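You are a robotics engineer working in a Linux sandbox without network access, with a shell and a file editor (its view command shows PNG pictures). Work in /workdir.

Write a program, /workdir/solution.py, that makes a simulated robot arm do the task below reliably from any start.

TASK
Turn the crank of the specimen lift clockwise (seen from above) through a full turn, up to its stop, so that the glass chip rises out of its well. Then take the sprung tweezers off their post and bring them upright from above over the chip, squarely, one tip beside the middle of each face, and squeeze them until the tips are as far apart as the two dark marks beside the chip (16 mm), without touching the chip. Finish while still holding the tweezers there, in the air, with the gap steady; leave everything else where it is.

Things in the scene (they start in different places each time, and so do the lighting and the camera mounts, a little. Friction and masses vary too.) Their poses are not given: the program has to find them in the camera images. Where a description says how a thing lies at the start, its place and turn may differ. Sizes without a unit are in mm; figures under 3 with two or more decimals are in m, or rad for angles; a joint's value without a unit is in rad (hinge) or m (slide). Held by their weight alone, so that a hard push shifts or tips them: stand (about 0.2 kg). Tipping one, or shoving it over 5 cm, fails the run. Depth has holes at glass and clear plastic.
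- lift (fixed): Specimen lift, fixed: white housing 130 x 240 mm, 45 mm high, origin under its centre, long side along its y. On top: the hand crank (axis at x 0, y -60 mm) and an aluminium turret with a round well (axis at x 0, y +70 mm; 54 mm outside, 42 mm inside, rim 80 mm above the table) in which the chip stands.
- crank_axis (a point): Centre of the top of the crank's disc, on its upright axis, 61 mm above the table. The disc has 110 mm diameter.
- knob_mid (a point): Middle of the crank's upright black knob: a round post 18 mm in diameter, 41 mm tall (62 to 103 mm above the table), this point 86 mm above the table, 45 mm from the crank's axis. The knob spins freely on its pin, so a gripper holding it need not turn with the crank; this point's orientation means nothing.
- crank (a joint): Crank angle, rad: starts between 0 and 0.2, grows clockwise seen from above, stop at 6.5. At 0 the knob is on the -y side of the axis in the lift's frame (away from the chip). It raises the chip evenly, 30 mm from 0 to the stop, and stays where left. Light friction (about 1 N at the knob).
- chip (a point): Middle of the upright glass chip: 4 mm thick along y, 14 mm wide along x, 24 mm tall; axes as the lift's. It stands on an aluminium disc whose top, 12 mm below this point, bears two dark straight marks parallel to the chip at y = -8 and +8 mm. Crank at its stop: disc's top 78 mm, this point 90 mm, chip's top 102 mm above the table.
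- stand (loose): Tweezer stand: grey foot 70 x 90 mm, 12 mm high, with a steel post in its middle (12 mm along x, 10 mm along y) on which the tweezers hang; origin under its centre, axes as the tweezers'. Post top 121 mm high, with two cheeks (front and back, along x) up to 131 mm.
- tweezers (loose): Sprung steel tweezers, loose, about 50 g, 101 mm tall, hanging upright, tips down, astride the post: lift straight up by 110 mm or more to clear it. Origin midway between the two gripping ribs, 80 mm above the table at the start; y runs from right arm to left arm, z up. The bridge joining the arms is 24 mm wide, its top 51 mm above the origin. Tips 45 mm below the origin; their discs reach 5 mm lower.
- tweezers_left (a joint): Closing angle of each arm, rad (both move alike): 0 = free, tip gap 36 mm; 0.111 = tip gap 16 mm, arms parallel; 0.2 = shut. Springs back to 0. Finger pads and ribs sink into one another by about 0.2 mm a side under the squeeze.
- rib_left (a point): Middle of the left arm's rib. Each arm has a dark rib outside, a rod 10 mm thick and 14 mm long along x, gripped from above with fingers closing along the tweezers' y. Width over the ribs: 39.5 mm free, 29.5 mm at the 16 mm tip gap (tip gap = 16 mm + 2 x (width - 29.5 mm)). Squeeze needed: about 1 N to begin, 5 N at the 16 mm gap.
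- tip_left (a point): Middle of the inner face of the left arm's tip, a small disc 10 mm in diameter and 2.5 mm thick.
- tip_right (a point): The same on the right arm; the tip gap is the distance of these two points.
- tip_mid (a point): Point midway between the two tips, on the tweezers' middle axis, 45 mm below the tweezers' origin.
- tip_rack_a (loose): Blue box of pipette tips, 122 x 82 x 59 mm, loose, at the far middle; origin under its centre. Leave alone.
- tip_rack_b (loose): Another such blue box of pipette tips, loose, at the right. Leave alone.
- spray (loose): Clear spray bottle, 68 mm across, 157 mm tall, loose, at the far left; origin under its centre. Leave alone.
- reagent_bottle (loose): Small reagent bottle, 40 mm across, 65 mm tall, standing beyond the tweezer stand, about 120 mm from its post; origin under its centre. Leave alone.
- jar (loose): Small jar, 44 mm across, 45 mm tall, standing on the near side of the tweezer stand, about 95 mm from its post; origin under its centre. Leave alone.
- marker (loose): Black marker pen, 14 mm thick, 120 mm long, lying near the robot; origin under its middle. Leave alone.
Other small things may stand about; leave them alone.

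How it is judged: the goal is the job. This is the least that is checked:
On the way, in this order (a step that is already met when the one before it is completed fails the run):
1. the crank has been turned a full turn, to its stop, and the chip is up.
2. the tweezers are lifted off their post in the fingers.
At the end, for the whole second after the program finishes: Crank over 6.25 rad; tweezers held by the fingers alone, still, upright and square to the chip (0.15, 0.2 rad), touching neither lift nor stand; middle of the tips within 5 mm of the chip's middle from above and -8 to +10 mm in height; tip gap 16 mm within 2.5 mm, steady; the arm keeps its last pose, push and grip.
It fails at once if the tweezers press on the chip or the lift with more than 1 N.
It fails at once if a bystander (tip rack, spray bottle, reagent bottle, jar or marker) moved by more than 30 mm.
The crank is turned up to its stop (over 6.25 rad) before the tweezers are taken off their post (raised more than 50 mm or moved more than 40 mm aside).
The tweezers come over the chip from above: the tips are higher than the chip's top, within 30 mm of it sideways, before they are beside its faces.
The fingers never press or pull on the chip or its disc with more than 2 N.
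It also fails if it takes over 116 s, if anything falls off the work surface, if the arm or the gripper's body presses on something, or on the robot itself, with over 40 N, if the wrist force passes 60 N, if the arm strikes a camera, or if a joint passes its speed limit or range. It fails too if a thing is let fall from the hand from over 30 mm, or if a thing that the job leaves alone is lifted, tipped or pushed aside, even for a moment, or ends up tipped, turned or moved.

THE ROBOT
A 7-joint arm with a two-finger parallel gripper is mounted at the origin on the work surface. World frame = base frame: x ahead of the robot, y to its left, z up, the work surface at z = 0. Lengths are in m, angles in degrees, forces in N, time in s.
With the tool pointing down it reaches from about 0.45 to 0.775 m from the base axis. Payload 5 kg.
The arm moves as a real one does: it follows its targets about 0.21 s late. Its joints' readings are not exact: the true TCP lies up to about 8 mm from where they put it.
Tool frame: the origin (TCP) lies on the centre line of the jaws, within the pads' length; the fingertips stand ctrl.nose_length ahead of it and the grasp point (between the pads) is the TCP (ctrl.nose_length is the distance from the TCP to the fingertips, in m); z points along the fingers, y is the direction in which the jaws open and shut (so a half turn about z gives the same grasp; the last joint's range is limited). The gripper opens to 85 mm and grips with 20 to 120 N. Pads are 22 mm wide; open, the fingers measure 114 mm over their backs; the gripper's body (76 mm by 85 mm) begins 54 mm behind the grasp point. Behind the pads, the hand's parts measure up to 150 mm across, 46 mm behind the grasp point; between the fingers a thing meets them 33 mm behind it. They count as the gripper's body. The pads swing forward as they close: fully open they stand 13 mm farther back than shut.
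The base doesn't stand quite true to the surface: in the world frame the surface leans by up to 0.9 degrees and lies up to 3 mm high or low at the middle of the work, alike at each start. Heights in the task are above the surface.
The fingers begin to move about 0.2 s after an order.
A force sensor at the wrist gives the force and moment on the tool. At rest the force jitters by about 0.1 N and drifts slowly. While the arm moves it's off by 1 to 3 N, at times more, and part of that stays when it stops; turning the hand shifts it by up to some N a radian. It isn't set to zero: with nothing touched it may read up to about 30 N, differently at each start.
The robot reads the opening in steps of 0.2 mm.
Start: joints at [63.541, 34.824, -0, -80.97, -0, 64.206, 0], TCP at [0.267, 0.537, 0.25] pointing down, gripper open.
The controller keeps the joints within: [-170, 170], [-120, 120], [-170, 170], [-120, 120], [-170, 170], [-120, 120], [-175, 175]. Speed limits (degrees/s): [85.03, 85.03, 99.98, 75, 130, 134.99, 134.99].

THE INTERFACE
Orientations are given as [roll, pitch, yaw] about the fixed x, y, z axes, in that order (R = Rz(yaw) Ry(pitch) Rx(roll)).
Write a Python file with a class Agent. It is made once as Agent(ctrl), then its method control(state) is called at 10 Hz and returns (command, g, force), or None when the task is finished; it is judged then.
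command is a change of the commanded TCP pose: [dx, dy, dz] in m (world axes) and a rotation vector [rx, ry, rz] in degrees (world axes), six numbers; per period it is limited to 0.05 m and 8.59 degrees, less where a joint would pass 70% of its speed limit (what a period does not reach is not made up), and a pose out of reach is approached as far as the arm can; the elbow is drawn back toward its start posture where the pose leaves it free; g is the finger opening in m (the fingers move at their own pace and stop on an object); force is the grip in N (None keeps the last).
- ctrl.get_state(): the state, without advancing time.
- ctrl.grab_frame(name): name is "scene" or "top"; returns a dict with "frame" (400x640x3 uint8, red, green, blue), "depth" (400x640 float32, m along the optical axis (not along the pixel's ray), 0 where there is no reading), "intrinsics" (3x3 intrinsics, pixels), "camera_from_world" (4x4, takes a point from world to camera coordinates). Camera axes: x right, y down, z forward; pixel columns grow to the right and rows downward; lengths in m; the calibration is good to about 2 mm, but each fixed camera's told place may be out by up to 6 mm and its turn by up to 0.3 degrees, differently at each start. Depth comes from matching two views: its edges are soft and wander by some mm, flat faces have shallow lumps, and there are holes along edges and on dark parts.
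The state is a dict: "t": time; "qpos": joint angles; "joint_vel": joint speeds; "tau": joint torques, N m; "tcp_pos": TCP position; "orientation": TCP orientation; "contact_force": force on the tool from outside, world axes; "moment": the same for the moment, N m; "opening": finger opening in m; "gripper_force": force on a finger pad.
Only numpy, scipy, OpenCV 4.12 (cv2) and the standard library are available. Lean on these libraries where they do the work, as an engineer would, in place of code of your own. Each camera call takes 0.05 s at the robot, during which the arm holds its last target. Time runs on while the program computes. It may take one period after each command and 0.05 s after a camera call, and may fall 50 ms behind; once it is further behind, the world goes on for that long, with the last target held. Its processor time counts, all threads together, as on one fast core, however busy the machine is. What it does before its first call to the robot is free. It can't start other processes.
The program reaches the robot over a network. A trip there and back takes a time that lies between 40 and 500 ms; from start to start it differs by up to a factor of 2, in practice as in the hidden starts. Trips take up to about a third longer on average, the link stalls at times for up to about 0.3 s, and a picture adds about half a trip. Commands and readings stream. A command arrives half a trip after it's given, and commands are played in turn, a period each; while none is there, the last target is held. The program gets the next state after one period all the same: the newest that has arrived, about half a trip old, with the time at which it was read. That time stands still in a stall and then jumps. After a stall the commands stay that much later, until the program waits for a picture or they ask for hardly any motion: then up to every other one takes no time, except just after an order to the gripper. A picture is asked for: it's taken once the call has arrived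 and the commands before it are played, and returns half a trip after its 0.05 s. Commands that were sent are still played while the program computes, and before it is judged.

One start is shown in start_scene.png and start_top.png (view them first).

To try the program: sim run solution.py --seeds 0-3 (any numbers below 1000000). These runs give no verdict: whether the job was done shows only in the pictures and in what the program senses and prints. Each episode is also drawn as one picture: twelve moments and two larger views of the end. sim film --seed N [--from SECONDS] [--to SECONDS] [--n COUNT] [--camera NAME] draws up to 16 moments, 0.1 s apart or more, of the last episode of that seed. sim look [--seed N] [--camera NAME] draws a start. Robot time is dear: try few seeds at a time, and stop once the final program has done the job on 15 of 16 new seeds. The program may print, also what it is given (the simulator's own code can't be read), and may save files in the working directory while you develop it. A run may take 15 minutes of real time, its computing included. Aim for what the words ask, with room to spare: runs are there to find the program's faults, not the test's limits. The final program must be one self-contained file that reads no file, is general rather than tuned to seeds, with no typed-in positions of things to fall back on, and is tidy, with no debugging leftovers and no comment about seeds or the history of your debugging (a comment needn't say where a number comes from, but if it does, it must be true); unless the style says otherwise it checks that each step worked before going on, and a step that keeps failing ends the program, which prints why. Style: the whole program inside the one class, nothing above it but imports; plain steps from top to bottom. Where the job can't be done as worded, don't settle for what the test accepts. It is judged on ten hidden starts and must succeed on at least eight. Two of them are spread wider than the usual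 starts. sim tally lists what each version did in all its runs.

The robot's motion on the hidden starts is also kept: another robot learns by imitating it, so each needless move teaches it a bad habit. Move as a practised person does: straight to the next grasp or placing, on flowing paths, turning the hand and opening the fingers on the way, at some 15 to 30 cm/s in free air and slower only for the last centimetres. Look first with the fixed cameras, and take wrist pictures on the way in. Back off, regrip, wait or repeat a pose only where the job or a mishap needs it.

View /workdir/start_scene.png

View /workdir/start_top.png

```bash
cd /workdir; ls -la; sim --help; sim run --help; sim look --help; sim film --help; nproc; python3 -c "import matplotlib; print('mpl')"
```

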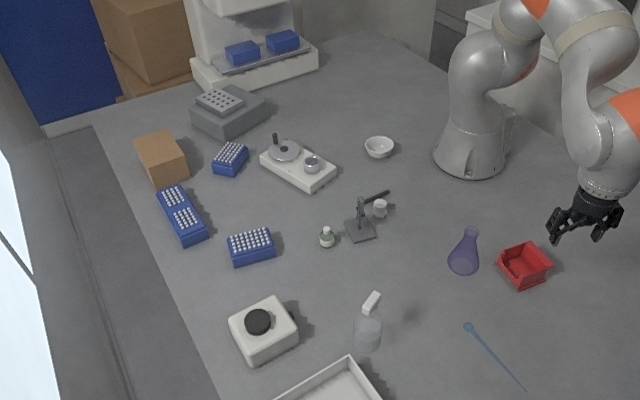

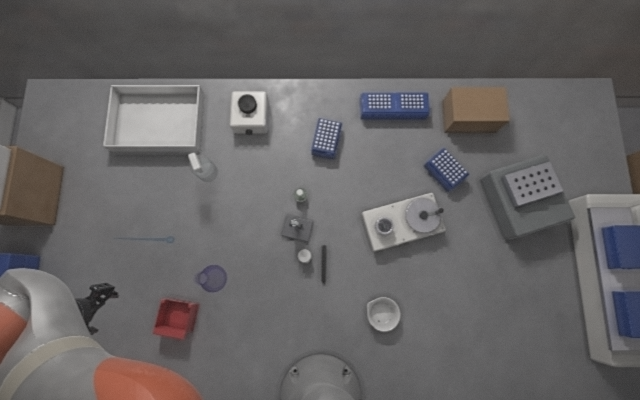

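```text
total 628
drwxr-xr-x  3 agent agent   4096 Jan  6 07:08 .
drwxr-xr-x 23 root  root    4096 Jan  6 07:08 ..
drwxr-xr-x  2 agent agent   4096 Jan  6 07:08 pics
-rw-r--r--  1 agent agent 325649 Jan  1  1970 start_scene.png
-rw-r--r--  1 agent agent 299897 Jan  1  1970 start_top.png
usage: sim [-h] {run,look,film,tally} ...

positional arguments:
  {run,look,film,tally}

options:
  -h, --help            show this help message and exit
usage: sim run [-h] [--seeds SEEDS] [--film] program

positional arguments:
  program

options:
  -h, --help     show this help message and exit
  --seeds SEEDS
  --film
usage: sim look [-h] [--seed SEED] [--camera CAMERA]

options:
  -h, --help       show this help message and exit
  --seed SEED
  --camera CAMERA
usage: sim film [-h] [--seed SEED] [--from START] [--to STOP] [--n N]
                [--camera CAMERA]

options:
  -h, --help       show this help message and exit
  --seed SEED
  --from START
  --to STOP
  --n N
  --camera CAMERA
4
Traceback (most recent call last):
  File "<string>", line 1, in <module>
    import matplotlib; print('mpl')
    ^^^^^^^^^^^^^^^^^
ModuleNotFoundError: No module named 'matplotlib'
```

```bash
cd /workdir; cat > grab.py <<'E'
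import numpy as np, pickle, time
class Agent:
    def __init__(s, ctrl):
        s.c=ctrl
        print([a for a in dir(ctrl) if not a.startswith('_')], ctrl.nose_length)
        st=ctrl.get_state(); print(st)
        d={n:[ctrl.grab_frame(n) for i in range(3)] for n in ('top','scene')}
        print(ctrl.get_state()['t'])
        d['st']=st
        pickle.dump(d,open('data/g_%d.pkl'%(time.time()*1000),'wb'))
        for n in ('top','scene'): print(d[n][0].keys(), d[n][0]['intrinsics'], np.linalg.inv(d[n][0]['camera_from_world']))
    def control(s, st): return None
E
mkdir -p data; sim run grab.py --seeds 0-5; ls data pics; sim look --seed 1 --camera x; sim tally
```

```text
seed 0: ran (5.3 s)
  peaks (forces smoothed over 0.04 s; joint_speed as a share of its limit): {'wrist_N': 0.04, 'joint_speed': 0.0}
  printed:
    ['PlanningError', 'get_state', 'grab_frame', 'nose_length'] 0.019
    {'t': 0.0, 'qpos': array([ 6.35409074e+01,  3.48243170e+01,  2.25027784e-04, -8.09703356e+01,
           -6.55410852e-06,  6.42054329e+01,  2.23805647e-04]), 'joint_vel': array([-0.17543886, -0.08219737, -0.1362961 , -0.00934372,  0.07305847,
            0.25579197,  0.01655237]), 'tau': array([-6.11829393e-02, -5.85595407e+01, -4.34308223e-01,  2.36790878e+01,
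           -6.33246736e-01,  4.15123615e-02,  3.93432979e-02]), 'tcp_pos': array([0.26732859, 0.53714308, 0.25032208]), 'orientation': array([-1.79999877e+02,  8.54311417e-05,  6.35408711e+01]), 'contact_force': array([  8.77513157,  16.98804554, -28.4627733 ]), 'moment': array([ 0.39687079, -0.51070495, -0.18457308]), 'gripper_force': 0.0, 'opening': 0.085293}
    3.7417
    dict_keys(['frame', 'depth', 'intrinsics', 'camera_from_world']) [[370.37759861   0.         322.96479423]
     [  0.         370.37759861 199.67649629]
     [  0.           0.           1.        ]] [[-0.02396142 -0.97300267  0.22954665  0.31775596]
     [-0.99968353  0.02508009  0.00195671 -0.01799389]
     [-0.00766093 -0.22942712 -0.97329569  1.20985818]
     [ 0.          0.          0.          1.        ]]
    dict_keys(['frame', 'depth', 'intrinsics', 'camera_from_world']) [[472.12320528   0.         332.6789754 ]
     [  0.         472.12320528 202.21418456]
     [  0.           0.           1.        ]] [[-0.86208065  0.3518156  -0.36475025  1.07108418]
     [ 0.50669507  0.61086064 -0.60836616  0.84935903]
     [ 0.00877886 -0.70927785 -0.70487436  1.07048587]
     [ 0.          0.          0.          1.        ]]
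seed 1: ran (5.35 s)
  peaks (forces smoothed over 0.04 s; joint_speed as a share of its limit): {'wrist_N': 0.04, 'joint_speed': 0.0}
  printed:
    ['PlanningError', 'get_state', 'grab_frame', 'nose_length'] 0.019
    {'t': 0.0, 'qpos': array([ 6.35410502e+01,  3.48244479e+01,  2.58211873e-05, -8.09704778e+01,
            3.37971500e-05,  6.42058107e+01, -5.85330399e-05]), 'joint_vel': array([-0.15117354, -0.02057213,  0.18029218,  0.13420875,  0.09388799,
            0.12983599,  0.06409256]), 'tau': array([-5.54414955e-02, -5.85168189e+01, -4.13770299e-01,  2.37299433e+01,
           -5.95190704e-01,  5.79205237e-02,  3.86743895e-02]), 'tcp_pos': array([0.26732738, 0.53714008, 0.25031981]), 'orientation': array([-1.79999955e+02,  7.36349687e-04,  6.35411152e+01]), 'contact_force': array([  2.56357386, -16.1080422 ,  -7.33715942]), 'moment': array([-0.17014528,  0.06093908, -0.21143032]), 'gripper_force': 0.0, 'opening': 0.085293}
    3.8167
    dict_keys(['frame', 'depth', 'intrinsics', 'camera_from_world']) [[370.37759861   0.         322.96479423]
     [  0.         370.37759861 199.67649629]
     [  0.           0.           1.        ]] [[-0.03831249 -0.97074904  0.23701996  0.3002033 ]
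     [-0.99914757  0.04086346  0.00585746 -0.00753264]
     [-0.01537158 -0.2365935  -0.97148712  1.23093434]
     [ 0.          0.          0.          1.        ]]
    dict_keys(['frame', 'depth', 'intrinsics', 'camera_from_world']) [[472.12320528   0.         332.6789754 ]
     [  0.         472.12320528 202.21418456]
     [  0.           0.           1.        ]] [[-0.85359502  0.36234465 -0.37427516  1.07396267]
     [ 0.52090133  0.60211721 -0.60507575  0.82814828]
     [ 0.00611155 -0.71145008 -0.70271007  1.03200498]
     [ 0.          0.          0.          1.        ]]
seed 2: ran (4.14 s)
  peaks (forces smoothed over 0.04 s; joint_speed as a share of its limit): {'wrist_N': 0.04, 'joint_speed': 0.0}
  printed:
    ['PlanningError', 'get_state', 'grab_frame', 'nose_length'] 0.019
    {'t': 0.0, 'qpos': array([ 6.35412425e+01,  3.48244528e+01,  1.17691721e-04, -8.09703489e+01,
           -1.21612092e-04,  6.42059253e+01,  3.66629565e-05]), 'joint_vel': array([ 0.09393943,  0.04563494,  0.10057383, -0.1303174 ,  0.07340354,
            0.04516699,  0.01279865]), 'tau': array([-6.19536568e-02, -5.85560327e+01, -4.77621399e-01,  2.36786218e+01,
           -6.21542645e-01,  4.44118289e-02, -6.86707714e-03]), 'tcp_pos': array([0.2673256 , 0.53714147, 0.25032057]), 'orientation': array([1.79999958e+02, 7.26973191e-04, 6.35413553e+01]), 'contact_force': array([ -0.65500101,  -6.20982547, -24.40278784]), 'moment': array([ 0.24870875,  0.31777852, -0.08899262]), 'gripper_force': 0.0, 'opening': 0.085293}
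    2.6917
    dict_keys(['frame', 'depth', 'intrinsics', 'camera_from_world']) [[370.37759861   0.         322.96479423]
     [  0.         370.37759861 199.67649629]
     [  0.           0.           1.        ]] [[-0.09497568 -0.96793652  0.23254786  0.31162081]
     [-0.99547568  0.09300213 -0.01946188  0.00939431]
     [-0.00278958 -0.23334414 -0.97239021  1.23635852]
     [ 0.          0.          0.          1.        ]]
    dict_keys(['frame', 'depth', 'intrinsics', 'camera_from_world']) [[472.12320528   0.         332.6789754 ]
     [  0.         472.12320528 202.21418456]
     [  0.           0.           1.        ]] [[-0.85312934  0.37412387 -0.36359546  1.09042392]
     [ 0.52138521  0.58724523 -0.61911268  0.85559094]
     [-0.01810513 -0.71775649 -0.69605878  1.05633062]
     [ 0.          0.          0.          1.        ]]
seed 3: ran (5.34 s)
  peaks (forces smoothed over 0.04 s; joint_speed as a share of its limit): {'wrist_N': 0.04, 'joint_speed': 0.0}
  printed:
    ['PlanningError', 'get_state', 'grab_frame', 'nose_length'] 0.019
    {'t': 0.0, 'qpos': array([ 6.35411039e+01,  3.48244271e+01, -2.49785445e-05, -8.09703651e+01,
            2.26048036e-04,  6.42057354e+01,  8.17052694e-05]), 'joint_vel': array([ 0.00732232,  0.07838469, -0.03161623, -0.09168192, -0.00698992,
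           -0.09708535, -0.00884088]), 'tau': array([-1.85798999e-02, -5.85377890e+01, -4.55316821e-01,  2.36396060e+01,
           -6.22653334e-01,  6.92086304e-02,  4.75906107e-02]), 'tcp_pos': array([0.26732714, 0.53714165, 0.25032074]), 'orientation': array([-1.79999811e+02,  5.27641568e-04,  6.35409034e+01]), 'contact_force': array([ 7.99195346, -0.07389859,  0.66477363]), 'moment': array([ 0.00071928, -0.10966298, -0.05692889]), 'gripper_force': 0.0, 'opening': 0.085293}
    3.8333
    dict_keys(['frame', 'depth', 'intrinsics', 'camera_from_world']) [[370.37759861   0.         322.96479423]
     [  0.         370.37759861 199.67649629]
     [  0.           0.           1.        ]] [[ 0.08946039 -0.97509668  0.20293668  0.32464858]
     [-0.99598611 -0.08818032  0.01535933 -0.00740859]
     [ 0.00291818 -0.20349616 -0.9790714   1.23720894]
     [ 0.          0.          0.          1.        ]]
    dict_keys(['frame', 'depth', 'intrinsics', 'camera_from_world']) [[472.12320528   0.         332.6789754 ]
     [  0.         472.12320528 202.21418456]
     [  0.           0.           1.        ]] [[-0.85651343  0.36464049 -0.36526984  1.08964502]
     [ 0.51609494  0.59748451 -0.61372492  0.84014369]
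     [-0.00554588 -0.71417755 -0.69994262  1.0575222 ]
     [ 0.          0.          0.          1.        ]]
seed 4: ran (5.14 s)
  peaks (forces smoothed over 0.04 s; joint_speed as a share of its limit): {'wrist_N': 0.04, 'joint_speed': 0.0}
  printed:
    ['PlanningError', 'get_state', 'grab_frame', 'nose_length'] 0.019
    {'t': 0.0, 'qpos': array([ 6.35410839e+01,  3.48244539e+01,  7.73554279e-05, -8.09702506e+01,
            6.35940382e-05,  6.42057257e+01, -2.28271093e-04]), 'joint_vel': array([-0.05747848, -0.08716218, -0.07504985,  0.02979149,  0.05665218,
           -0.02936005, -0.00927112]), 'tau': array([-4.66221991e-02, -5.85906076e+01, -4.70928751e-01,  2.36864564e+01,
           -6.42088008e-01,  1.00654202e-01, -1.72164264e-02]), 'tcp_pos': array([0.26732749, 0.53714249, 0.25032118]), 'orientation': array([-1.79999899e+02,  4.30193428e-04,  6.35413480e+01]), 'contact_force': array([-19.84280885,  -1.62162062,  -6.02398981]), 'moment': array([ 0.03056437,  0.60542464, -0.22114153]), 'gripper_force': 0.0, 'opening': 0.085293}
    3.625
    dict_keys(['frame', 'depth', 'intrinsics', 'camera_from_world']) [[370.37759861   0.         322.96479423]
     [  0.         370.37759861 199.67649629]
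     [  0.           0.           1.        ]] [[ 8.13328157e-02 -9.68019121e-01  2.37326683e-01  3.01251939e-01]
     [-9.96686522e-01 -7.87605578e-02  2.03162796e-02 -2.06532692e-02]
     [-9.74565114e-04 -2.38192687e-01 -9.71217429e-01  1.23425626e+00]
     [ 0.00000000e+00  0.00000000e+00  0.00000000e+00  1.00000000e+00]]
    dict_keys(['frame', 'depth', 'intrinsics', 'camera_from_world']) [[472.12320528   0.         332.6789754 ]
     [  0.         472.12320528 202.21418456]
     [  0.           0.           1.        ]] [[-0.84615561  0.37130452 -0.38230045  1.08721701]
     [ 0.53291878  0.58375985 -0.61255368  0.86522813]
     [-0.00427229 -0.72205082 -0.69182683  1.05728969]
     [ 0.          0.          0.          1.        ]]
seed 5: ran (4.33 s)
  peaks (forces smoothed over 0.04 s; joint_speed as a share of its limit): {'wrist_N': 0.04, 'joint_speed': 0.0}
  printed:
    ['PlanningError', 'get_state', 'grab_frame', 'nose_length'] 0.019
    {'t': 0.0, 'qpos': array([ 6.35411147e+01,  3.48243024e+01,  4.02132848e-05, -8.09705830e+01,
            9.07292497e-05,  6.42055462e+01, -2.71534908e-04]), 'joint_vel': array([-0.09089131, -0.16056623,  0.05159075, -0.01193049,  0.06615324,
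           -0.20540579, -0.10547953]), 'tau': array([-2.88030457e-02, -5.86009840e+01, -4.31773549e-01,  2.36199414e+01,
           -6.49797257e-01,  3.38019406e-02,  5.67774162e-02]), 'tcp_pos': array([0.26732676, 0.53714121, 0.25032067]), 'orientation': array([-1.79999895e+02,  4.31616257e-04,  6.35413798e+01]), 'contact_force': array([  3.93827073, -19.99984028,  -3.89219425]), 'moment': array([-1.19767277, -0.39645962,  0.84173765]), 'gripper_force': 0.0, 'opening': 0.085293}
    2.8667
    dict_keys(['frame', 'depth', 'intrinsics', 'camera_from_world']) [[370.37759861   0.         322.96479423]
     [  0.         370.37759861 199.67649629]
     [  0.           0.           1.        ]] [[-0.09957471 -0.96905907  0.22585258  0.31017628]
     [-0.99499261  0.09894215 -0.01414776  0.00435746]
     [-0.00863632 -0.22613041 -0.97405875  1.2220808 ]
     [ 0.          0.          0.          1.        ]]
    dict_keys(['frame', 'depth', 'intrinsics', 'camera_from_world']) [[472.12320528   0.         332.6789754 ]
     [  0.         472.12320528 202.21418456]
     [  0.           0.           1.        ]] [[-0.87551256  0.32515373 -0.35742524  1.07744717]
     [ 0.48282992  0.61747093 -0.62097095  0.83722895]
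     [ 0.01878868 -0.71624347 -0.6975975   1.05630932]
     [ 0.          0.          0.          1.        ]]
6 run
data:
g_1799219358245.pkl
g_1799219358989.pkl
g_1799219359024.pkl
g_1799219359044.pkl
g_1799219364144.pkl
g_1799219364349.pkl

pics:
version 1, grab.py: 6 runs, on seeds 0-5; peak wrist force 0 N, highest fall 0 mm, largest shift of a thing to be left alone 0 mm
The program as it stands hasn't run.
refused: cameras: scene, top
```

```bash
cd /workdir; cat > v.py <<'E'
import numpy as np, pickle, glob, cv2
fs=sorted(glob.glob('data/g_*.pkl'))
def proj(f,p):
    q=f['camera_from_world']@np.r_[p,1]; q=f['intrinsics']@q[:3]; return q[:2]/q[2]
def cloud(f):
    d=f['depth'];K=f['intrinsics'];v,u=np.mgrid[:400,:640]
    P=np.stack([(u-K[0,2])/K[0,0]*d,(v-K[1,2])/K[1,1]*d,d],-1)
    T=np.linalg.inv(f['camera_from_world']); return P@T[:3,:3].T+T[:3,3]
if __name__=='__main__':
  for cam in('top','scene'):
    rows=[]
    for fn in fs[:3]:
        d=pickle.load(open(fn,'rb'));f=d[cam][0]
        u,v=proj(f,[.58,-.05,.04]).astype(int)
        sl=np.s_[v-60:v+60,u-110:u+110]
        z=cloud(f)[...,2]; zi=cv2.applyColorMap(np.clip((z+.01)/.15*255,0,255).astype(np.uint8),cv2.COLORMAP_TURBO); zi[f['depth']==0]=0
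        rows.append(np.hstack([f['frame'][sl][...,::-1],zi[sl]]))
        a,b=d[cam][:2]; m=(a['depth']>0)&(b['depth']>0)
        print(np.std(a['frame'].astype(float)-b['frame']), np.median(abs(a['depth']-b['depth'])[m]))
    cv2.imwrite(f'{cam}.png',cv2.resize(np.vstack(rows),None,fx=4,fy=4,interpolation=cv2.INTER_CUBIC))
E
python3 v.py
```

View /workdir/top.png

View /workdir/scene.png

```text
2.242735740483525 0.0031636953
2.246605004329038 0.0031132698
2.2871106259244223 0.0030544996
2.1334381032930425 0.0048093796
2.2249499810095017 0.0047256947
2.2697762408990294 0.004822612
```

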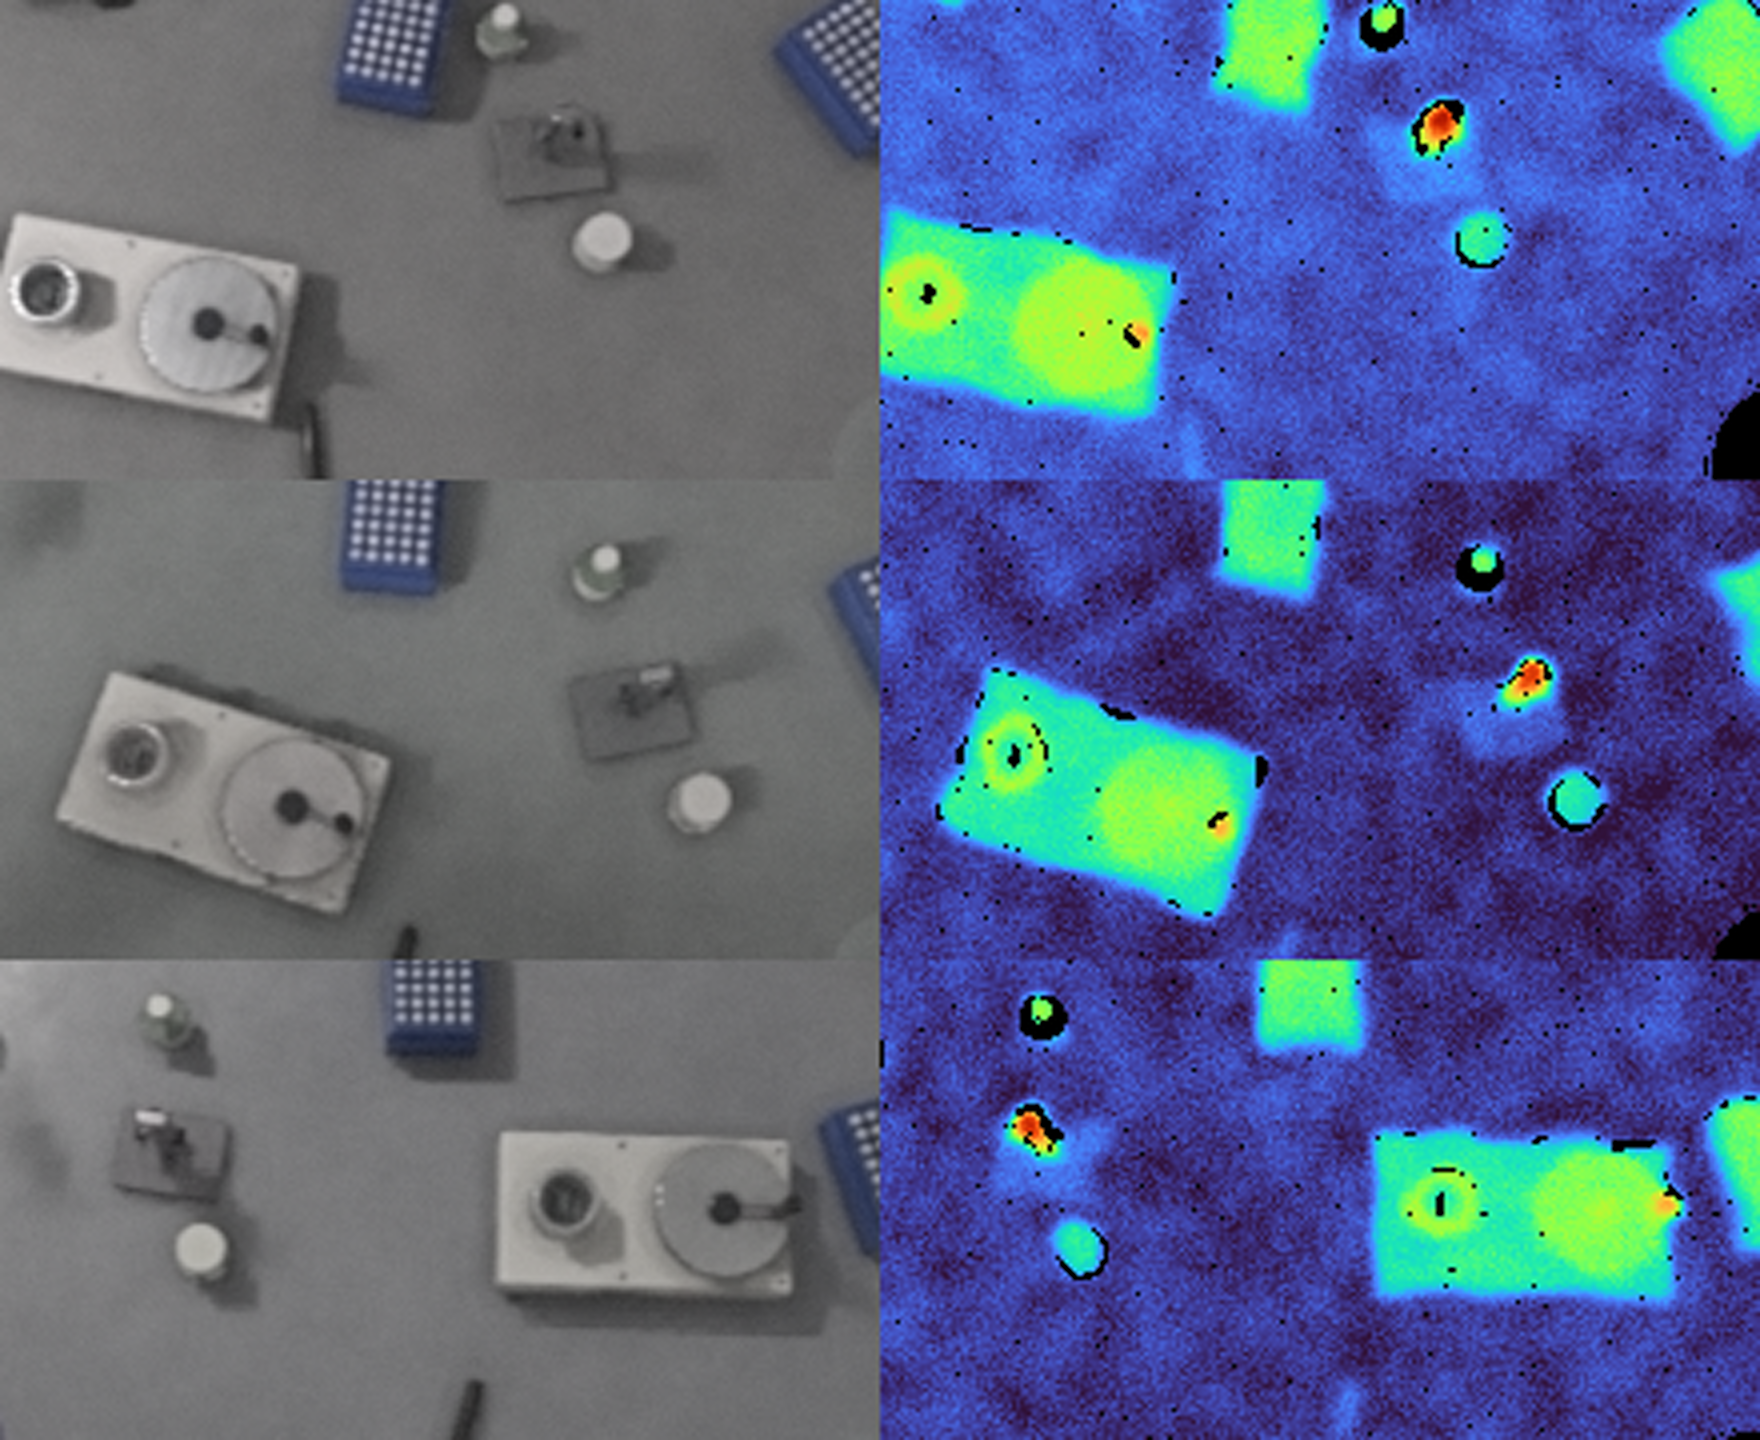

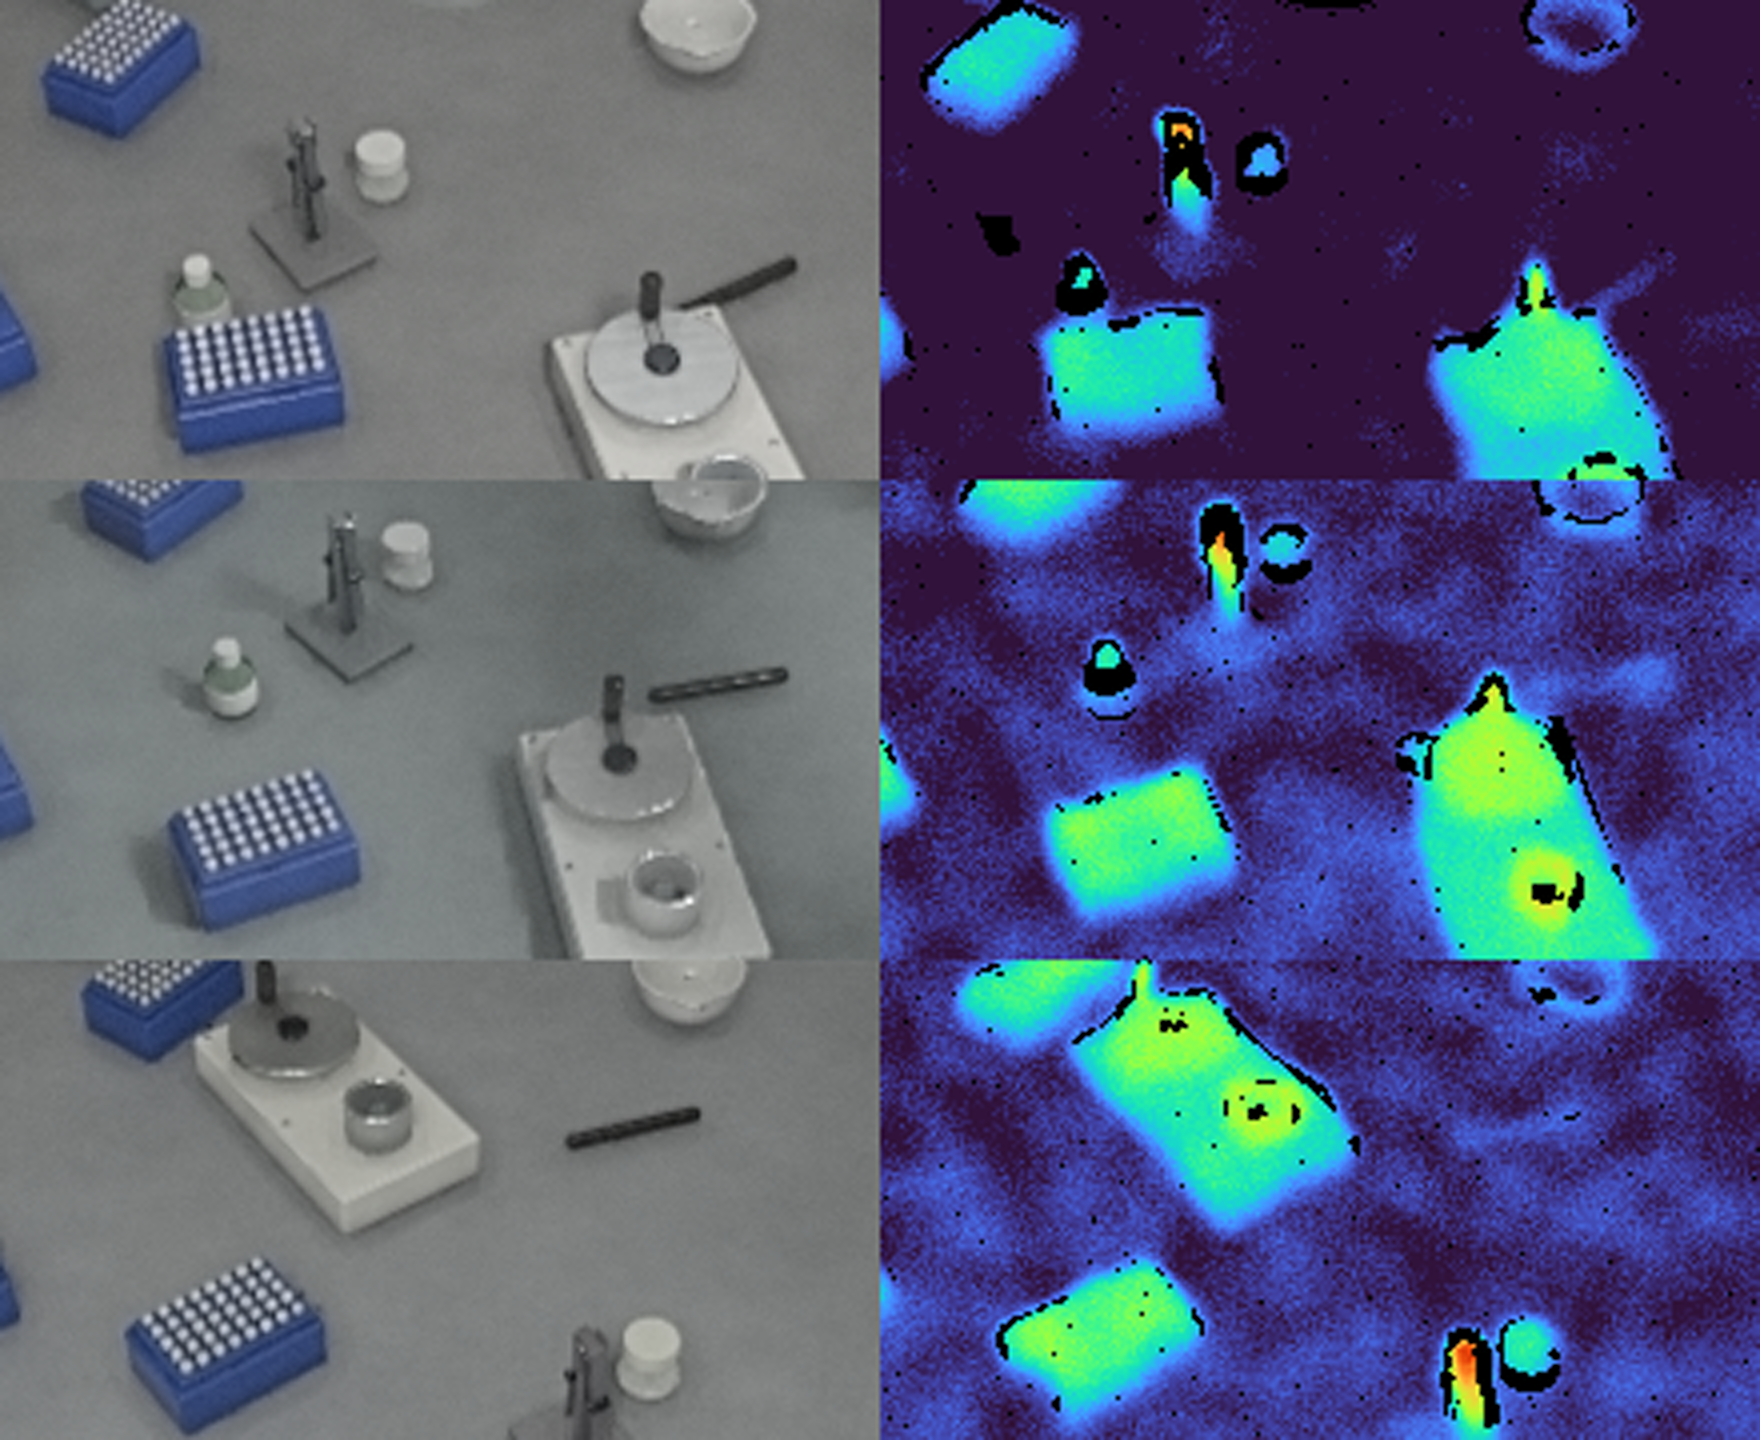

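```bash
cd /workdir; cat > v2.py <<'E'
from v import *
from scipy import ndimage as ni
rows=[];rows2=[]
for fn in fs:
    d=pickle.load(open(fn,'rb'));f=d['top'][0]
    P=cloud(f);ok=f['depth']>0
    out=[]
    for cam in ('top','scene'):
        Q=cloud(d[cam][0]);m=(d[cam][0]['depth']>0)&(abs(Q[...,0]-.55)<.25)&(abs(Q[...,1])<.4)&(abs(Q[...,2])<.04)
        q=Q[m];A=np.c_[q[:,0]-.55,q[:,1],np.ones(len(q))];k=np.ones(len(q),bool)
        for t in(.02,.012,.008,.008): c=np.linalg.lstsq(A[k],q[k,2],rcond=None)[0];k=abs(A@c-q[:,2])<t
        out.append(c*1000)
    m=ok&(abs(P[...,0]-.55)<.15)&(abs(P[...,1])<.3)&(P[...,2]>.112)&(P[...,2]<.15)
    l,n=ni.label(m);i=np.argmax(np.bincount(l[m]));s=P[l==i].mean(0);print(np.round(out,1).ravel(),s.round(3))
    r=[]
    for cam in('top','scene'):
        im=np.mean([g['frame'] for g in d[cam]],0)[...,::-1]
        u,v=proj(d[cam][0],[s[0],s[1],.05]).astype(int)
        r.append(cv2.resize(np.clip(im[v-32:v+32,u-24:u+24]*1.6,0,255).astype(np.uint8),None,fx=7,fy=7,interpolation=cv2.INTER_CUBIC))
    rows.append(np.vstack(r))
cv2.imwrite('a.png',np.hstack(rows))
E
python3 v2.py
```

View /workdir/a.png

```text
[  6.8   5.    4.5   2.5  11.4 -14.3] [ 0.653 -0.15   0.122]
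[ 2.   7.1 -2.9  2.9  8.2 -2.6] [ 0.597 -0.207  0.116]
[ 2.6  0.4 -1.5  3.4  2.2 -3. ] [0.604 0.187 0.119]
[ 1.1  9.4  0.4  4.4  5.6 -0.1] [0.641 0.221 0.12 ]
[ 1.4  4.7 -5.9 -1.1  3.   1.2] [0.627 0.166 0.116]
[-0.8  6.6  1.4  0.4  5.6  3.3] [ 0.48  -0.153  0.118]
```

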